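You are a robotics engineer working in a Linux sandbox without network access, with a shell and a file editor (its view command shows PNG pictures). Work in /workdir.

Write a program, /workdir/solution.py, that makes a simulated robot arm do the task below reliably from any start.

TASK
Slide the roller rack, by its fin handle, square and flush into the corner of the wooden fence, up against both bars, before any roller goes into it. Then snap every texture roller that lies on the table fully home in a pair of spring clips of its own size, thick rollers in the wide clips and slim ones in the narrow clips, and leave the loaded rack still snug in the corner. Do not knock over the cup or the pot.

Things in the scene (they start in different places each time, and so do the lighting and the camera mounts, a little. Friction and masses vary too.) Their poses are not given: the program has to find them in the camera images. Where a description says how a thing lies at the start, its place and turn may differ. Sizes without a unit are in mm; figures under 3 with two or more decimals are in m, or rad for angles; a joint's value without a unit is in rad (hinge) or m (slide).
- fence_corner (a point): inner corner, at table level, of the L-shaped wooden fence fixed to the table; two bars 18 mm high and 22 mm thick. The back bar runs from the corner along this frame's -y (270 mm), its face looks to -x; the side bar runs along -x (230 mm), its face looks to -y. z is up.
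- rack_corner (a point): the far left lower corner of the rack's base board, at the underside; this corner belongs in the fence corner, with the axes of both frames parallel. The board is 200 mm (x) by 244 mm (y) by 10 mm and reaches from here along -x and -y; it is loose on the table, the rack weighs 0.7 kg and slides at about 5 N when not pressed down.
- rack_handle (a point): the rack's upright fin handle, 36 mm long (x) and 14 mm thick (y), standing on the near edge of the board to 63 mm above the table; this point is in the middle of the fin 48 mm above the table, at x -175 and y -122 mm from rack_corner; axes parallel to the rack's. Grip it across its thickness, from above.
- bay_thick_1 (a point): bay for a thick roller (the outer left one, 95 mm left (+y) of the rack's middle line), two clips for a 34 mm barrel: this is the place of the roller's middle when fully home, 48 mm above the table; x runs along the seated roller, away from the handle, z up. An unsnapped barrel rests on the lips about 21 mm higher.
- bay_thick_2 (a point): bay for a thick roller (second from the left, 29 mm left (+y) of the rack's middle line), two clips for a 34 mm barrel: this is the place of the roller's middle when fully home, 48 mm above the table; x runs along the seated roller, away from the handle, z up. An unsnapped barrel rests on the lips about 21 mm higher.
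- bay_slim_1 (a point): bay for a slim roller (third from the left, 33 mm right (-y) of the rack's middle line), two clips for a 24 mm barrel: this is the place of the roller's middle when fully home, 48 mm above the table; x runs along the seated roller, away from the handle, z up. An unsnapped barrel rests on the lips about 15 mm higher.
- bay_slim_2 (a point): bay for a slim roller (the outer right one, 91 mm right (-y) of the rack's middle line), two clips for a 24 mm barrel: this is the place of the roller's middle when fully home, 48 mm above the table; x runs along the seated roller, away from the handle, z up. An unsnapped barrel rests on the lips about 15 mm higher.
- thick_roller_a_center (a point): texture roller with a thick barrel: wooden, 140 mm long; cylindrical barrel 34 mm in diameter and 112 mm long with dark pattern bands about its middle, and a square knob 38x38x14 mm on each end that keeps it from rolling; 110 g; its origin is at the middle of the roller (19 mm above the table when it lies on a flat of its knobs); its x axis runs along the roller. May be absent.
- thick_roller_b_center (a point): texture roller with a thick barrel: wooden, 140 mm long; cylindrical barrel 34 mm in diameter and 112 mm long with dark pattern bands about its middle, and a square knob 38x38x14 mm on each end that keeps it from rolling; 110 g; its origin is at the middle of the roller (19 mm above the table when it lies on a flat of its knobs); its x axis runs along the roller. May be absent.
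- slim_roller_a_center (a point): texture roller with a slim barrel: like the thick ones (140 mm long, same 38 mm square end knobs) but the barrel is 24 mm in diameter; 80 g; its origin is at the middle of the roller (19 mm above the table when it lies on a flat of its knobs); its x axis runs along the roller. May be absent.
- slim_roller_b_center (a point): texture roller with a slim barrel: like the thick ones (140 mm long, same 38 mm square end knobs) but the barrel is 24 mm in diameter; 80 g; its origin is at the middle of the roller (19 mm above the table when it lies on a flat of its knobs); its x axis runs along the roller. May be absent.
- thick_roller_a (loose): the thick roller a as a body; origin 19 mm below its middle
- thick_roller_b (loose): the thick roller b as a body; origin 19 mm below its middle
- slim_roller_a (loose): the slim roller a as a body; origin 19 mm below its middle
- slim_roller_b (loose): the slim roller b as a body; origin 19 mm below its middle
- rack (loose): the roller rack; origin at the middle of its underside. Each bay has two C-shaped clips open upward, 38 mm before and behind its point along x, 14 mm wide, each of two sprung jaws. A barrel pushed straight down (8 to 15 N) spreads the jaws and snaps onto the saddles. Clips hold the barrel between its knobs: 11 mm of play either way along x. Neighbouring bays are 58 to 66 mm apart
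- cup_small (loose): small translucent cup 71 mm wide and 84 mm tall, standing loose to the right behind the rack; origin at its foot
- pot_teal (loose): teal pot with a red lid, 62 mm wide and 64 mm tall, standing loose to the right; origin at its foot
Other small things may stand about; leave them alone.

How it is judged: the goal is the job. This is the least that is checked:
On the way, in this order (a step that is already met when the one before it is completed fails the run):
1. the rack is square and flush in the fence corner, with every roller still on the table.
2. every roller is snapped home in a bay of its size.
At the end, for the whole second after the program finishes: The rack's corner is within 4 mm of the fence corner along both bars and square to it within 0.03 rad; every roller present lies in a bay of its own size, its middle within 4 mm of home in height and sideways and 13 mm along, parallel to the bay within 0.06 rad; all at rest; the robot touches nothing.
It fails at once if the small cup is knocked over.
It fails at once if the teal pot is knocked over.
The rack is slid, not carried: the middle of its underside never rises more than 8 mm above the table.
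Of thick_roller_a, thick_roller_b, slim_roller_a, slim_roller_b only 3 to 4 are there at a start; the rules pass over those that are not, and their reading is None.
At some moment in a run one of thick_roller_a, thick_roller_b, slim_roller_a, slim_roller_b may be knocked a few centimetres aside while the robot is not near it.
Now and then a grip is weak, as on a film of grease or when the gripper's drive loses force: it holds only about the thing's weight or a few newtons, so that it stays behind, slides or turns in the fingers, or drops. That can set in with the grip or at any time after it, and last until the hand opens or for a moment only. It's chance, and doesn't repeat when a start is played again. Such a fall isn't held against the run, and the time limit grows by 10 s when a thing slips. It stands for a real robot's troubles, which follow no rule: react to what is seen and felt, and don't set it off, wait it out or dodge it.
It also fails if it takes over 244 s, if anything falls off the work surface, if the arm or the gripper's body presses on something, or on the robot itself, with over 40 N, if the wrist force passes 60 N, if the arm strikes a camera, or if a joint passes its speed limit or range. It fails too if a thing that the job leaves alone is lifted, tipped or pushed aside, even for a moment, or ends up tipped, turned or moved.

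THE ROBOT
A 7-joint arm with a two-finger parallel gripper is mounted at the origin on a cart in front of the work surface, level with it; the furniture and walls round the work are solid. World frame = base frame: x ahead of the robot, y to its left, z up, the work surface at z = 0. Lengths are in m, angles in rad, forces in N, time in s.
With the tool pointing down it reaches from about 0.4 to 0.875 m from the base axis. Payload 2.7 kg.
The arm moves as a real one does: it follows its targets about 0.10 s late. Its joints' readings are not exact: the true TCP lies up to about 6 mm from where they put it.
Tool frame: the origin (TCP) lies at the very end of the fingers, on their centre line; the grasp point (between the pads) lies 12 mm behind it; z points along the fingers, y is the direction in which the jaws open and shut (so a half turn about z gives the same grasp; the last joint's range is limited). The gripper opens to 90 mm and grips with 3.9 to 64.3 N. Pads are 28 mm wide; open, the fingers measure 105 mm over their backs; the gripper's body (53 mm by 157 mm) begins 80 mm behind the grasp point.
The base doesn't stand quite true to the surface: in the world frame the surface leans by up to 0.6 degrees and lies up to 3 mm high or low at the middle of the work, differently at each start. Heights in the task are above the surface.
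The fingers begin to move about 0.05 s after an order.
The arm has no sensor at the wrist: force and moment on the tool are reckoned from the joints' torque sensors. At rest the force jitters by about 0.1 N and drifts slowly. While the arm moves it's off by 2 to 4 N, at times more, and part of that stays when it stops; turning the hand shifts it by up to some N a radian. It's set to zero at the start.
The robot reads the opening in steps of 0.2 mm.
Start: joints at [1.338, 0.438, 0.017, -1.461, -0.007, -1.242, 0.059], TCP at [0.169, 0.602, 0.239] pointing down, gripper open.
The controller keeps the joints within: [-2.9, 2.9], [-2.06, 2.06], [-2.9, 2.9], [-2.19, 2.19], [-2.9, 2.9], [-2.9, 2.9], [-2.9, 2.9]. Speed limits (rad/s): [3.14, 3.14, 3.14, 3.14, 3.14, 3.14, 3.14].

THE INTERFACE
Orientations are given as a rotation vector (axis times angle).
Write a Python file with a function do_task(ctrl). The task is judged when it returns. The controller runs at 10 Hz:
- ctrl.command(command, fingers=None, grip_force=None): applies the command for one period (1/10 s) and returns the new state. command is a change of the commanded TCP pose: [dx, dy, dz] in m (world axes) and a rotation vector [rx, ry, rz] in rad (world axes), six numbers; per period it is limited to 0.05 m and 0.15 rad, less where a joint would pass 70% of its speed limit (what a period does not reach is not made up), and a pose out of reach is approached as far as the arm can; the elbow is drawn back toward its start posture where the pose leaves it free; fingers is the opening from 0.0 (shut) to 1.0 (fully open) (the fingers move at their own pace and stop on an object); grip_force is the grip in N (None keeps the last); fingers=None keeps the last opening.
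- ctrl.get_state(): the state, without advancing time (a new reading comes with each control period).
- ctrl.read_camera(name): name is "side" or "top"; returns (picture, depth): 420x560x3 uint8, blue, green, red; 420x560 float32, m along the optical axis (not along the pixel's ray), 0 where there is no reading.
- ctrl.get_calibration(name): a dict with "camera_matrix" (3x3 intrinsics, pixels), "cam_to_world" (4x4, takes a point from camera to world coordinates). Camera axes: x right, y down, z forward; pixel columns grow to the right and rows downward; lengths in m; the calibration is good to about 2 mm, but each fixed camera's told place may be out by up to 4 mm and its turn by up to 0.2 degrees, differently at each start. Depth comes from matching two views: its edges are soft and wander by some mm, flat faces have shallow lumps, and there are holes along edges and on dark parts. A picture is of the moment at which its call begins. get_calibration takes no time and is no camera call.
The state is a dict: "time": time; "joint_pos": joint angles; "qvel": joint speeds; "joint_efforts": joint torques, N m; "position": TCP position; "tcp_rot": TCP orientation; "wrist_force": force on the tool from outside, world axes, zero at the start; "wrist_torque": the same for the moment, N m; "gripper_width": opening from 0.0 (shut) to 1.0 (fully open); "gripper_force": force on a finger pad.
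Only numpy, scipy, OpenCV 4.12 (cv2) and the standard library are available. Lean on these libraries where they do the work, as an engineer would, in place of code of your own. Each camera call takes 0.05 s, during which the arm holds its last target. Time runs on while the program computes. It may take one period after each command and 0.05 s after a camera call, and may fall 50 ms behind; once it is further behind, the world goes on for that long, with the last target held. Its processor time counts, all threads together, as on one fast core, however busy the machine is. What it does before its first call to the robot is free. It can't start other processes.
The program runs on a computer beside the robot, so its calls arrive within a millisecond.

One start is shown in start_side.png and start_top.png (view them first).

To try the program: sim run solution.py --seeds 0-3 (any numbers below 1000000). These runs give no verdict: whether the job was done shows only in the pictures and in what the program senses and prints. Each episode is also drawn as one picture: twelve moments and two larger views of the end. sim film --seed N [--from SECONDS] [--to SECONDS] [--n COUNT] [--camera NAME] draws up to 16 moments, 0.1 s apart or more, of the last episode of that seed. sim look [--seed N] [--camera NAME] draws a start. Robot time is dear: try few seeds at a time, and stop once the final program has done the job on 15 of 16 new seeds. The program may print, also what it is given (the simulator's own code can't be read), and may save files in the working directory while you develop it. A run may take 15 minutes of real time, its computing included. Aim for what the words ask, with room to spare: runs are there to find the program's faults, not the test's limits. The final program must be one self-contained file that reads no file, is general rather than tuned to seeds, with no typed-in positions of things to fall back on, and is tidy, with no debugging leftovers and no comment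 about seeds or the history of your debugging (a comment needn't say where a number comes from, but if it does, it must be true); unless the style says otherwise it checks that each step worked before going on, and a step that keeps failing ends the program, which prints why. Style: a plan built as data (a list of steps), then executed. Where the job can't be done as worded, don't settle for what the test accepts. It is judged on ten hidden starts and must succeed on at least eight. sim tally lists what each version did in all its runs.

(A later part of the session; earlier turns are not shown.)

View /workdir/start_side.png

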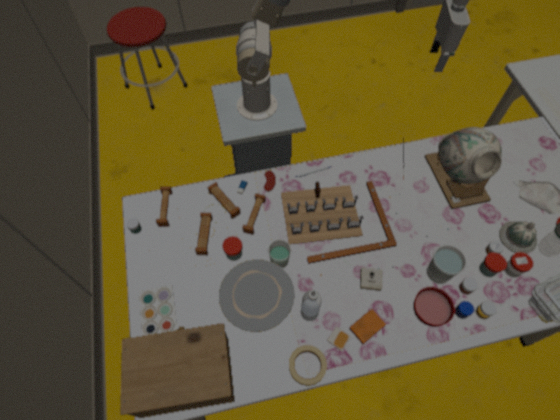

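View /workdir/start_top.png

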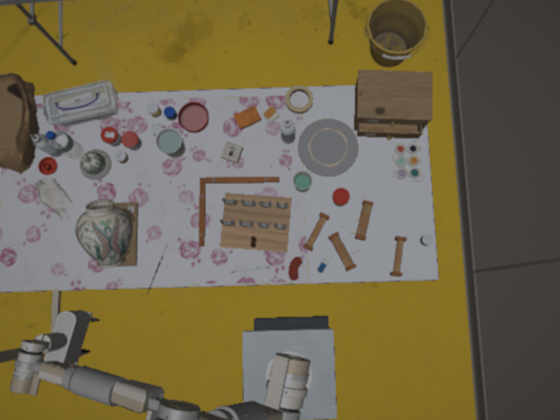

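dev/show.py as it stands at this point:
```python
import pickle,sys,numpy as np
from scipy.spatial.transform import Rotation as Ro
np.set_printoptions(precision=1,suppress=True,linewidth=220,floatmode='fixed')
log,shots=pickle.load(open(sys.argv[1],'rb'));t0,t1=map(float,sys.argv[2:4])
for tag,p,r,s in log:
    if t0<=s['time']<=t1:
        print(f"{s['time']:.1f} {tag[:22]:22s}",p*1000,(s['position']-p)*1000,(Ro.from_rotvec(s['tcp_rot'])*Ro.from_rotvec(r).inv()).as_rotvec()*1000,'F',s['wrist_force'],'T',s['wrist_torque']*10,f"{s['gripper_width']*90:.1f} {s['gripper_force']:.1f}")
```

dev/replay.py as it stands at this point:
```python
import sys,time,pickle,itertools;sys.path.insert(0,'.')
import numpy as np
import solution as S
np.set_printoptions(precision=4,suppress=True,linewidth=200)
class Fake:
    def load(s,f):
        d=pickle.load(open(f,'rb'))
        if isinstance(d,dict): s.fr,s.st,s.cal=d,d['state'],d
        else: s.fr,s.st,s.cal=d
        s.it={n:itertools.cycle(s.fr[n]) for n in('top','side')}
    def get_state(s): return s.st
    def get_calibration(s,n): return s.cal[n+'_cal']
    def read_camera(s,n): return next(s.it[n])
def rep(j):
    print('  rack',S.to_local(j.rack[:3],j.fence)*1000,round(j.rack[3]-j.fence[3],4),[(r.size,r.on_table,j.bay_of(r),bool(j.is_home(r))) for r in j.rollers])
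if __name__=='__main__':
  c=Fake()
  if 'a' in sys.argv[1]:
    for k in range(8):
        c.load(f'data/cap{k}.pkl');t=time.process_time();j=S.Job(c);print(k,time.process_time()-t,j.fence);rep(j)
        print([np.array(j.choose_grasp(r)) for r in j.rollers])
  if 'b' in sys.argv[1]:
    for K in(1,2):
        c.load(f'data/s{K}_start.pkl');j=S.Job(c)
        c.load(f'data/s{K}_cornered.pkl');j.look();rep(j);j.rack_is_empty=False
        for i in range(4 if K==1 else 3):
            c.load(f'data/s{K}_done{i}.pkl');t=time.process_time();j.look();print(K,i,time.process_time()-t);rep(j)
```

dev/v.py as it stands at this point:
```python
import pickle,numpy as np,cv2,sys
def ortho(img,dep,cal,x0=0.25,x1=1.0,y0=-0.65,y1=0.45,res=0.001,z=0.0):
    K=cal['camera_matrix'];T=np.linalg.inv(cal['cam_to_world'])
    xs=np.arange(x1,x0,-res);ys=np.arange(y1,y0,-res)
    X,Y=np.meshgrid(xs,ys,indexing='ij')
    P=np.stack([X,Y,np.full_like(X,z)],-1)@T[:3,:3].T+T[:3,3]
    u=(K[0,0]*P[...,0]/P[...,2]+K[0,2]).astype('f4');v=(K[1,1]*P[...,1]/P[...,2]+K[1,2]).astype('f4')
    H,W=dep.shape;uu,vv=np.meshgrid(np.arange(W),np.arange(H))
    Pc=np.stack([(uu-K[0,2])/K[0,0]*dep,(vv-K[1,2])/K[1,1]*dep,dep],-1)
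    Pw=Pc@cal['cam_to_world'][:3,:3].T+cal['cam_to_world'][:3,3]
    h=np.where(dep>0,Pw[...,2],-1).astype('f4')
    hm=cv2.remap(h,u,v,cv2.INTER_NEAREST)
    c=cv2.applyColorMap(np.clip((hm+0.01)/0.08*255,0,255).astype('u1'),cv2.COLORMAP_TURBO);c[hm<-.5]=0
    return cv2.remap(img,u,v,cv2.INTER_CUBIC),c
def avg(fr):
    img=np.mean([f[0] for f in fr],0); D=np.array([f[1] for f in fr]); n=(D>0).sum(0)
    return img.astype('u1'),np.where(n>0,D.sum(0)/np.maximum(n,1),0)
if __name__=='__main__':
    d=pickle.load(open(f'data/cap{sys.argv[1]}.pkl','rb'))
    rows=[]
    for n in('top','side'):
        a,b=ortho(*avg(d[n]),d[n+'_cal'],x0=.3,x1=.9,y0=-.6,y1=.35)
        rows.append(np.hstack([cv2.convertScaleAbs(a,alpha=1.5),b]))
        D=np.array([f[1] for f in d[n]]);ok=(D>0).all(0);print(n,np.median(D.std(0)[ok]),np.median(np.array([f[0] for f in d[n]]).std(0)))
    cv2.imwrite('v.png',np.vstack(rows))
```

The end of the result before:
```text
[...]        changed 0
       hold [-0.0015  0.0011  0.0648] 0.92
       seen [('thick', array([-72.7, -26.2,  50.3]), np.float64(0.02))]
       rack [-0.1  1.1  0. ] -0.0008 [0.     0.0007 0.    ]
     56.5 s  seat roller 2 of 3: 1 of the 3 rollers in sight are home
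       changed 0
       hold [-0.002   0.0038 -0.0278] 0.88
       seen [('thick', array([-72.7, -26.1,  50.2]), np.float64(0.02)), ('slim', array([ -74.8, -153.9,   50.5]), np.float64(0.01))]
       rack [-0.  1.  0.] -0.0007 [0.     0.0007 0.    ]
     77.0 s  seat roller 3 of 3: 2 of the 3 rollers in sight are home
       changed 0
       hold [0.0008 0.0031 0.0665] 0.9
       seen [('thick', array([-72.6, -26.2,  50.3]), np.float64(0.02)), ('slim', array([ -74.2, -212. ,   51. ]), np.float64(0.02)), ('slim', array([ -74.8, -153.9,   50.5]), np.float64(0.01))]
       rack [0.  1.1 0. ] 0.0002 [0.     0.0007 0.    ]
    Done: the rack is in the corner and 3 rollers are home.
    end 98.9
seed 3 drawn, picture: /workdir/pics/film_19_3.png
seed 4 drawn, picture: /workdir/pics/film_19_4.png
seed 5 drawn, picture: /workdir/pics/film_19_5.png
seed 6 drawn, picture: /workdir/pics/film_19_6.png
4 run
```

```bash
cd /workdir; python3 dev/show.py data/r273448/log.pkl 96.4 98.4 | cut -c1-170;echo; python3 dev/show.py data/r273448/log.pkl 129 134.5 | cut -c1-170;  sim film --seed 5 --from 96.8 --to 98.3 --n 4 --camera side; sim film --seed 5 --from 97 --to 133 --n 4 --camera top; sim tally | tail -5
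```

```text
96.5 grasp/move             [ 678.9 -296.1  172.1] [0.1 7.7 2.0] [-4.8 -5.6 -0.1] F [ 1.8 -0.6  0.2] T [ 0.3 -5.7 -3.9] 54.1 0.0
96.6 grasp/move             [ 678.0 -304.6  171.3] [-0.1  4.3  1.4] [-3.8 -3.7 -1.1] F [ 3.3 -2.8 -0.0] T [ -7.1 -10.3  -5.6] 54.1 0.0
96.7 grasp/move             [ 677.7 -307.5  171.0] [-0.0  1.1  1.0] [-2.2 -3.1 -2.0] F [ 3.1 -3.3  0.2] T [-8.6 -9.2 -4.6] 54.1 0.0
97.0 grasp/move             [ 677.7 -307.5  167.5] [0.6 0.6 4.2] [-0.7 -2.0  1.1] F [ 2.2 -3.1 -0.4] T [-10.6  -7.5  -3.2] 54.1 0.0
97.1 grasp/move             [ 677.7 -307.5  157.2] [ 2.0  0.6 13.1] [-1.7 -4.3  1.8] F [ 2.9 -2.7  1.5] T [-7.6 -8.0 -3.8] 54.1 0.0
97.2 grasp/move             [ 677.7 -307.5  141.5] [ 2.9  0.2 18.9] [-2.8 -7.1  1.6] F [ 4.3 -2.4  2.7] T [ -4.8 -11.7  -6.6] 54.1 0.0
97.3 grasp/move             [ 677.7 -307.5  122.3] [ 1.6  0.4 20.8] [-1.5 -4.3  1.0] F [ 3.4 -1.7  3.4] T [-1.5 -9.0 -5.6] 54.1 0.0
97.4 grasp/move             [ 677.7 -307.5  101.8] [ 0.9  0.5 21.4] [-0.7 -2.3  0.7] F [ 2.1 -0.8  3.4] T [ 3.1 -5.7 -4.2] 54.1 0.0
97.5 grasp/move             [ 677.7 -307.5   82.5] [ 0.7  0.6 20.2] [-0.3 -1.5  0.6] F [ 3.0 -1.8  2.2] T [-1.8 -7.6 -4.7] 54.1 0.0
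97.6 grasp/move             [ 677.7 -307.5   66.8] [ 0.4  0.7 16.8] [ 0.1 -0.6  0.6] F [ 3.7 -1.5  0.9] T [ -2.9 -11.1  -6.7] 54.1 0.0
97.7 grasp/move             [ 677.7 -307.5   56.6] [ 0.2  0.7 11.3] [ 0.2 -0.2  0.4] F [ 1.8 -2.7  1.2] T [-5.0 -4.9 -2.4] 54.1 0.0
97.8 grasp/move             [ 677.7 -307.5   53.0] [ 0.4  0.4 11.4] [-2.2  0.6  0.7] F [-8.7  9.3 50.6] T [ 7.2 25.6 -4.6] 53.9 24.5
97.9 grasp/move             [ 678.1 -307.1   69.4] [ 1.1 -1.1 -4.9] [-5.2 -2.2  1.0] F [-5.7  4.4 33.9] T [ 0.6 16.9 -3.4] 53.9 16.3
98.0 release/ease           [ 678.1 -307.1   69.4] [ 1.6 -0.3 -4.5] [-2.6 -3.7  0.6] F [1.8 0.1 8.4] T [-3.3 -2.7  0.2] 56.6 3.8
98.1 withdraw/release       [ 678.1 -307.1   69.4] [ 1.8  1.4 -4.5] [-0.1 -2.1  1.7] F [ 2.0 -0.1  9.2] T [-5.5 -3.9 -0.4] 66.5 4.5
98.2 withdraw/release       [ 678.1 -307.1   69.4] [ 1.9  1.5 -4.5] [ 0.2 -1.5  1.9] F [ 1.9 -0.1  8.9] T [-5.9 -3.3 -0.9] 69.4 4.3
98.3 withdraw/release       [ 678.1 -307.1   69.4] [ 2.0  1.3 -4.5] [ 0.1 -1.2  1.6] F [ 0.6 -0.1  7.9] T [-5.2 -1.2 -0.7] 69.8 3.9
98.4 release/move           [ 678.1 -307.1   73.2] [ 1.9  1.0 -8.2] [ 0.2 -0.9  1.5] F [ 2.0 -1.8  0.9] T [-6.1 -4.6 -1.0] 69.8 0.3

129.0 grasp/move             [ 653.1 -136.1  186.7] [-2.7 34.8  4.0] [-3.0 -7.0 34.8] F [2.8 0.2 0.4] T [ 1.9 -7.5 -5.0] 38.0 0.0
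129.1 grasp/move             [ 655.7 -170.9  183.2] [-0.6 32.1  3.7] [-3.5 -6.7 31.4] F [ 3.7 -1.9 -0.0] T [ -3.3 -12.0  -6.4] 38.0 0.0
129.2 grasp/move             [ 656.5 -202.5  180.1] [ 0.9 28.3  3.3] [-4.4 -6.5 27.0] F [ 2.6 -0.6 -0.1] T [-2.5 -7.7 -4.1] 38.0 0.0
129.3 grasp/move             [ 656.0 -230.2  177.4] [ 1.5 23.1  3.1] [-6.0 -6.0 21.1] F [ 1.3 -1.7  1.0] T [-1.4 -4.2 -2.3] 38.0 0.0
129.4 grasp/move             [ 654.7 -253.5  175.1] [ 1.3 16.9  3.0] [-8.0 -5.4 14.0] F [ 2.6 -3.5  0.2] T [-9.7 -8.0 -3.1] 38.0 0.0
129.5 grasp/move             [ 653.0 -272.0  173.4] [ 0.4 10.3  2.8] [-9.5 -5.0  5.7] F [ 1.5 -3.9  1.5] T [-7.1 -5.0 -2.1] 38.0 0.0
129.6 grasp/move             [ 651.5 -285.5  172.1] [-0.1  6.0  2.3] [-7.3 -4.8  0.0] F [ 3.0 -2.0  1.3] T [-1.0 -9.2 -5.9] 38.0 0.0
129.7 grasp/move             [ 650.4 -293.6  171.3] [0.2 4.4 1.5] [-2.4 -4.4 -1.7] F [ 2.7 -1.2 -1.2] T [-5.5 -8.8 -4.8] 38.0 0.0
129.8 grasp/move             [ 650.1 -296.4  171.0] [0.2 1.4 1.0] [-1.5 -3.5 -2.2] F [ 3.3 -2.0 -1.3] T [ -7.7 -11.2  -6.1] 38.0 0.0
130.1 grasp/move             [ 650.1 -296.4  167.5] [0.6 0.6 4.2] [-0.5 -2.1  1.3] F [ 3.6 -0.6 -1.7] T [ -5.8 -11.9  -6.7] 38.0 0.0
130.2 grasp/move             [ 650.1 -296.4  157.2] [ 2.0  0.5 13.0] [-1.5 -4.3  1.9] F [ 3.4 -1.4 -0.4] T [ -7.3 -10.5  -5.5] 38.0 0.0
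130.3 grasp/move             [ 650.1 -296.4  141.5] [ 3.0  0.1 18.8] [-2.7 -7.1  1.7] F [ 3.9 -1.8  1.8] T [ -3.1 -10.6  -6.2] 38.0 0.0
130.4 grasp/move             [ 650.1 -296.4  122.3] [ 1.7  0.3 20.7] [-1.5 -4.3  1.0] F [ 3.5 -1.7 -0.1] T [ -5.7 -11.4  -6.4] 38.0 0.0
130.5 grasp/move             [ 650.1 -296.4  101.8] [ 1.0  0.4 21.4] [-0.6 -2.4  0.8] F [ 2.4 -2.9  0.1] T [-8.0 -8.1 -3.8] 38.0 0.0
130.6 grasp/move             [ 650.1 -296.4   82.5] [ 0.8  0.5 20.3] [-0.3 -1.7  0.7] F [ 4.7 -1.0 -0.7] T [ -4.2 -15.7  -9.4] 38.0 0.0
130.7 grasp/move             [ 650.1 -296.4   66.8] [ 0.5  0.7 16.8] [ 0.1 -0.8  0.7] F [ 3.2 -2.0  0.1] T [ -5.2 -10.2  -5.7] 38.0 0.0
130.8 grasp/move             [ 650.1 -296.4   56.6] [ 0.3  0.7 11.4] [ 0.3 -0.2  0.5] F [ 3.7 -1.9  1.8] T [ -2.4 -10.4  -6.3] 38.0 0.0
130.9 grasp/move             [ 650.1 -296.4   53.0] [-0.1  0.7  4.7] [0.4 0.3 0.3] F [ 4.1 -3.0  0.7] T [ -6.5 -12.2  -6.8] 38.0 0.0
131.0 grasp/settle           [ 650.1 -296.4   53.0] [-0.1  0.6  0.9] [ 0.0 -0.1  0.1] F [ 3.2 -1.9  0.6] T [ -3.8 -10.1  -6.0] 38.0 0.0
131.1 grasp/settle           [ 650.1 -296.4   53.0] [0.2 0.4 0.4] [-0.4 -0.8  0.1] F [ 3.4 -1.4  1.5] T [-1.8 -9.3 -5.7] 38.0 0.0
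131.2 grasp/feel             [ 650.1 -296.4   51.2] [0.2 0.3 1.5] [-0.4 -0.7  0.0] F [ 3.0 -1.7  0.9] T [-3.0 -8.8 -5.2] 38.0 0.0
131.3 grasp/feel             [ 650.1 -296.4   49.4] [0.3 0.3 2.3] [-0.6 -1.4  0.0] F [ 3.2 -1.4  1.2] T [-2.9 -9.4 -5.6] 38.0 0.0
131.4 grasp/feel             [ 650.1 -296.4   47.6] [0.4 0.3 3.1] [-1.0 -2.3  0.0] F [ 3.3 -2.3  1.4] T [-5.0 -9.6 -5.3] 38.0 0.0
131.5 grasp/feel             [ 650.1 -296.4   45.8] [0.6 0.2 4.0] [-1.4 -3.4  0.0] F [ 3.8 -2.4  1.0] T [ -5.9 -11.2  -6.2] 38.0 0.0
131.6 grasp/feel             [ 650.1 -296.4   44.0] [0.5 0.2 3.7] [-1.3 -3.1 -0.0] F [ 4.2 -2.7  1.3] T [ -5.6 -12.2  -6.8] 38.0 0.0
131.7 grasp/feel             [ 650.1 -296.4   42.2] [0.3 0.3 3.2] [-1.0 -2.3 -0.0] F [ 4.3 -2.0  1.0] T [ -3.4 -12.9  -7.8] 38.0 0.0
131.8 grasp/feel             [ 650.1 -296.4   40.4] [0.2 0.4 2.8] [-0.8 -1.9 -0.0] F [ 4.0 -1.6  0.2] T [ -4.5 -11.9  -7.0] 38.0 0.0
131.9 grasp/feel             [ 650.1 -296.4   38.6] [0.2 0.4 2.7] [-0.7 -1.7 -0.0] F [ 3.7 -2.3  0.3] T [ -6.6 -11.4  -6.3] 38.0 0.0
132.0 grasp/feel             [ 650.1 -296.4   36.8] [0.2 0.4 2.6] [-0.7 -1.6 -0.0] F [ 4.5 -2.1  0.1] T [ -6.8 -13.9  -7.8] 38.0 0.0
132.1 grasp/feel             [ 650.1 -296.4   35.0] [0.2 0.4 2.6] [-0.7 -1.6 -0.0] F [ 5.2 -3.0 -0.1] T [ -9.2 -16.1  -8.9] 38.0 0.0
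132.2 grasp/feel             [ 650.1 -296.4   33.2] [0.2 0.4 2.6] [-0.7 -1.6 -0.0] F [ 5.0 -2.8 -0.8] T [-10.3 -15.8  -8.5] 38.0 0.0
132.3 grasp/feel             [ 650.1 -296.4   31.4] [0.2 0.4 2.6] [-0.7 -1.6 -0.0] F [ 4.8 -1.9 -1.5] T [ -9.3 -15.5  -8.5] 38.0 0.0
132.4 grasp/feel             [ 650.1 -296.4   29.6] [0.2 0.4 2.6] [-0.7 -1.6 -0.0] F [ 5.2 -1.4 -1.1] T [ -7.3 -16.6  -9.5] 38.0 0.0
132.5 grasp/feel             [ 650.1 -296.4   27.8] [0.2 0.4 2.6] [-0.7 -1.6 -0.0] F [ 5.3 -1.9 -1.2] T [ -8.9 -16.5  -9.1] 38.0 0.0
132.6 grasp/feel             [ 650.1 -296.4   26.0] [0.2 0.4 2.6] [-0.7 -1.6 -0.0] F [ 5.4 -2.3 -1.5] T [-10.3 -17.7  -9.7] 38.0 0.0
132.7 grasp/feel             [ 650.1 -296.4   24.2] [0.2 0.4 2.6] [-0.7 -1.6 -0.0] F [ 4.6 -1.5 -1.2] T [ -7.3 -14.3  -8.0] 38.0 0.0
132.8 grasp/feel             [ 650.1 -296.4   22.4] [0.2 0.4 2.6] [-0.7 -1.6 -0.0] F [ 4.5 -2.0 -0.8] T [ -7.7 -15.0  -8.4] 38.0 0.0
132.9 grasp/feel             [ 650.1 -296.4   20.6] [0.2 0.4 2.6] [-0.7 -1.6 -0.0] F [ 4.5 -2.0 -0.2] T [ -7.5 -14.3  -8.0] 38.0 0.0
133.0 grasp/feel             [ 650.1 -296.4   18.8] [0.2 0.4 2.6] [-0.7 -1.6 -0.0] F [ 4.3 -2.3 -0.4] T [ -8.0 -13.3  -7.2] 38.0 0.0
133.1 grasp/feel             [ 650.1 -296.4   17.0] [0.2 0.4 2.6] [-0.7 -1.6 -0.0] F [ 4.1 -2.1 -0.1] T [ -7.0 -13.0  -7.2] 38.0 0.0
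133.2 grasp/feel             [ 650.1 -296.4   15.2] [0.2 0.4 2.6] [-0.7 -1.6 -0.0] F [ 4.3 -1.9  0.3] T [ -5.3 -12.8  -7.3] 38.0 0.0
133.3 grasp/feel             [ 650.1 -296.4   13.4] [0.2 0.4 2.6] [-0.7 -1.6 -0.0] F [ 3.8 -2.1  0.6] T [ -5.1 -11.7  -6.8] 38.0 0.0
133.4 grasp/feel             [ 650.1 -296.4   11.6] [0.2 0.4 2.6] [-0.7 -1.6 -0.0] F [ 2.9 -2.1  0.8] T [-4.9 -8.5 -4.7] 38.0 0.0
133.5 grasp/feel             [ 650.1 -296.4    9.8] [0.2 0.4 2.6] [-0.7 -1.6 -0.0] F [ 3.0 -1.8  1.0] T [-4.0 -9.2 -5.2] 38.0 0.0
133.6 grasp/feel             [ 650.1 -296.4    8.0] [0.2 0.4 2.6] [-0.7 -1.6 -0.0] F [ 2.9 -1.7  1.1] T [-3.8 -8.2 -4.6] 38.0 0.0
133.7 grasp/feel             [ 650.1 -296.4    6.2] [0.2 0.4 2.6] [-0.7 -1.6 -0.0] F [ 2.4 -2.0  1.6] T [-3.1 -6.9 -4.0] 38.0 0.0
133.8 grasp/feel             [ 650.1 -296.4    4.4] [0.2 0.4 2.6] [-0.7 -1.6 -0.0] F [ 2.8 -2.4  1.2] T [-5.2 -8.1 -4.4] 38.0 0.0
133.9 grasp/feel             [ 650.1 -296.4    2.6] [0.2 0.4 2.6] [-0.7 -1.6 -0.0] F [ 3.2 -2.0  1.4] T [-3.5 -9.3 -5.4] 38.0 0.0
134.0 grasp/feel             [ 650.1 -296.4    0.8] [0.2 0.4 2.6] [-0.7 -1.6 -0.0] F [ 2.5 -2.1  1.6] T [-2.7 -7.1 -4.1] 38.0 0.0
134.1 grasp/feel             [ 650.1 -296.4   -1.0] [0.2 0.4 2.6] [-0.7 -1.6 -0.0] F [ 2.0 -2.1  3.9] T [-1.3 -5.6 -3.1] 38.0 1.2
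134.2 grasp/feel             [ 650.1 -296.4   -2.8] [0.2 0.4 4.3] [-0.7 -1.3  0.3] F [-1.1  0.2 14.6] T [ 5.2  0.4 -2.4] 38.0 6.2
134.3 grasp/ease             [ 650.1 -296.4    7.0] [ 0.2  0.4 -5.5] [-0.7 -1.2  0.5] F [-2.7  0.7 16.8] T [ 7.3  4.0 -1.9] 38.0 7.3
134.4 seat_roller/grasp      [ 650.1 -296.4    7.0] [ 0.2  0.4 -5.4] [-0.5 -0.9  0.0] F [ 2.3 -2.1  4.3] T [-2.1 -6.3 -3.5] 38.0 1.2
picture: /workdir/pics/part_0_5.png
picture: /workdir/pics/part_1_5.png
version 3, dev/exp2.py: 1 runs, on seeds 0; peak wrist force 32 N, highest fall 0 mm, largest shift of a thing to be left alone 0 mm
version 4, dev/exp3.py: 3 runs, on seeds 1-3; peak wrist force 61 N, highest fall 51 mm, largest shift of a thing to be left alone 0 mm
version 5, dev/run.py: 2 runs, on seeds 1-2; peak wrist force 36 N, highest fall 47 mm
version 6, dev/run.py: 4 runs, on seeds 3-6; peak wrist force 48 N, highest fall 72 mm, largest shift of a thing to be left alone 0 mm
The program as it stands hasn't run.
```

View /workdir/pics/part_0_5.png

```bash
cd /workdir; ls data/r273448; cat > dev/t9.py <<'E'
import sys,glob;sys.path.insert(0,'dev')
from replay import *
import cv2,io,contextlib
c=Fake();fs=sorted(glob.glob('data/r273448/f*.pkl'))
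looks=[f for f in fs if np.linalg.norm(pickle.load(open(f,'rb'))[1]['position']-(.3,.33,.26))<.02]
with contextlib.redirect_stdout(io.StringIO()):
    c.load(fs[0]);j=S.Job(c);c.load(looks[0]);j.look();j.rack_is_empty=False
ims=[]
for f in (looks[0],looks[3]):
    c.load(f);j.look()
    r=max([r for r in j.rollers if r.on_table],key=lambda r:r.pose[0]);g=j.choose_grasp(r);print(r,g)
    from v import ortho
    for cam in j.cameras:
        cal=dict(camera_matrix=cam.matrix,cam_to_world=np.r_[np.c_[cam.turn,cam.origin],[[0,0,0,1]]])
        a,_=ortho(c.fr[cam.name][0][0],c.fr[cam.name][0][1],cal,.55,.8,-.45,-.15,.0005,.03);a=cv2.convertScaleAbs(a,alpha=1.5)
        px=lambda p:(int((-.15-p[1])/.0005),int((.8-p[0])/.0005))
        for p in j.clutter: cv2.circle(a,px(p),1,(255,0,0) if p[2]>.035 else (0,255,0))
        q=S.to_world(S.box((-.014,.014),S.span(0,.012+g[2]+.0075),(0,)),S.flat(*g[1][:2],r.pose[3]))
        cv2.polylines(a,[cv2.convexHull(np.array([px(p) for p in q]))],True,(0,0,0));ims.append(a)
cv2.imwrite('v.png',np.vstack([np.hstack(ims[:2]),np.hstack(ims[2:])]))
E
python3 dev/t9.py | grep -v cand
```

View /workdir/v.png

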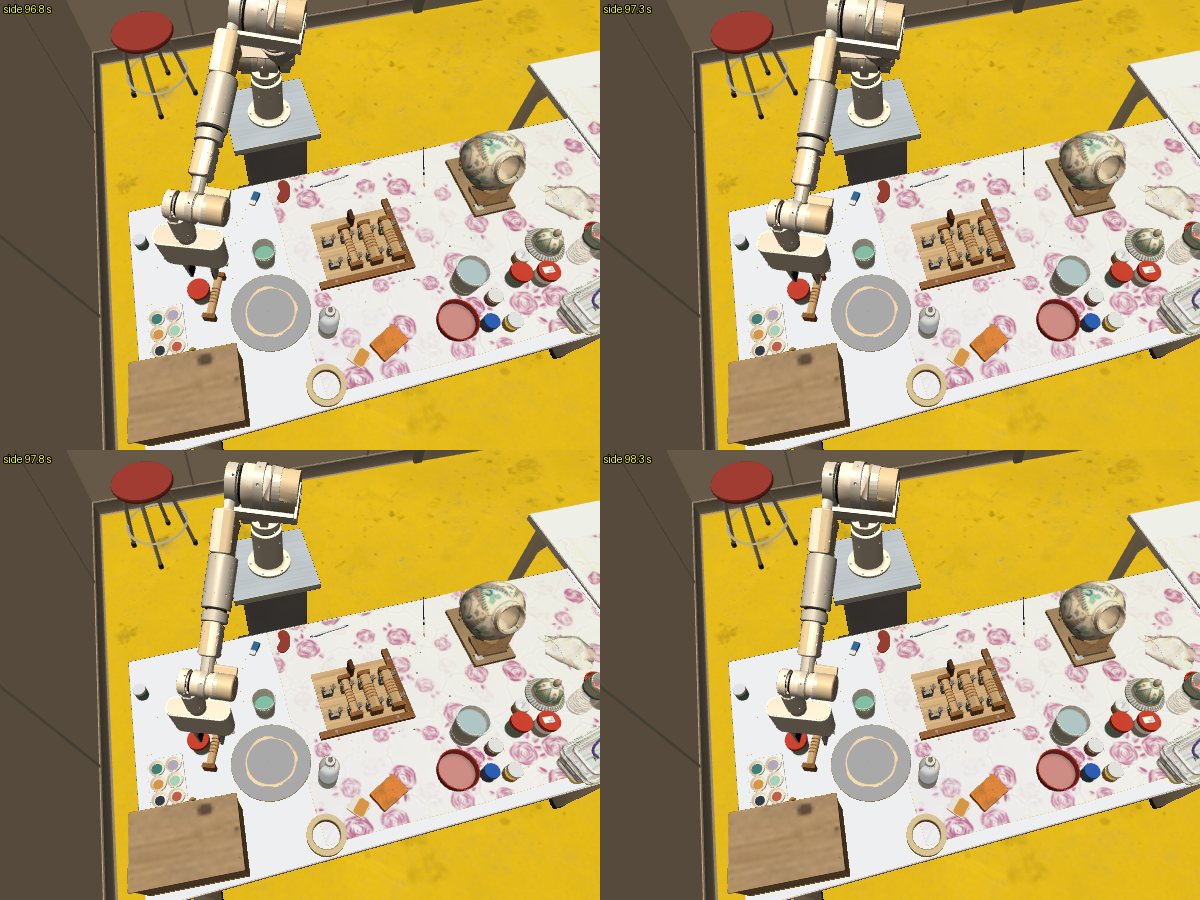

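```text
f0000.pkl
f0188.pkl
f0215.pkl
f0326.pkl
f0390.pkl
f0425.pkl
f0551.pkl
f0617.pkl
f0642.pkl
f0739.pkl
f0806.pkl
f0836.pkl
f0889.pkl
f0919.pkl
f0972.pkl
f1002.pkl
f1055.pkl
f1085.pkl
f1183.pkl
f1308.pkl
f1335.pkl
f1443.pkl
f1511.pkl
log.pkl
   seen []
   rack [-0.6  1.2  0. ] 0.0016 None
Roller(size='slim', pose=array([ 0.665 , -0.2727,  0.019 ,  2.7696,  0.    ]), on_table=True) (np.float64(0.00915), array([ 0.6371, -0.2618,  0.019 ]), 0.015)
   seen [('thick', array([-74.8, -92.2,  51.3]), np.float64(-0.05)), ('thick', array([-73.3, -25.4,  51.7]), np.float64(-0.04)), ('slim', array([ -74.8, -154.3,   49.4]), np.float64(-0.03))]
   rack [0.5 1.1 0. ] -0.0009 None
Roller(size='slim', pose=array([ 0.6776, -0.3097,  0.019 ,  2.7675,  0.    ]), on_table=True) (np.float64(-0.00485), array([ 0.6776, -0.3097,  0.019 ]), 0.015)
```

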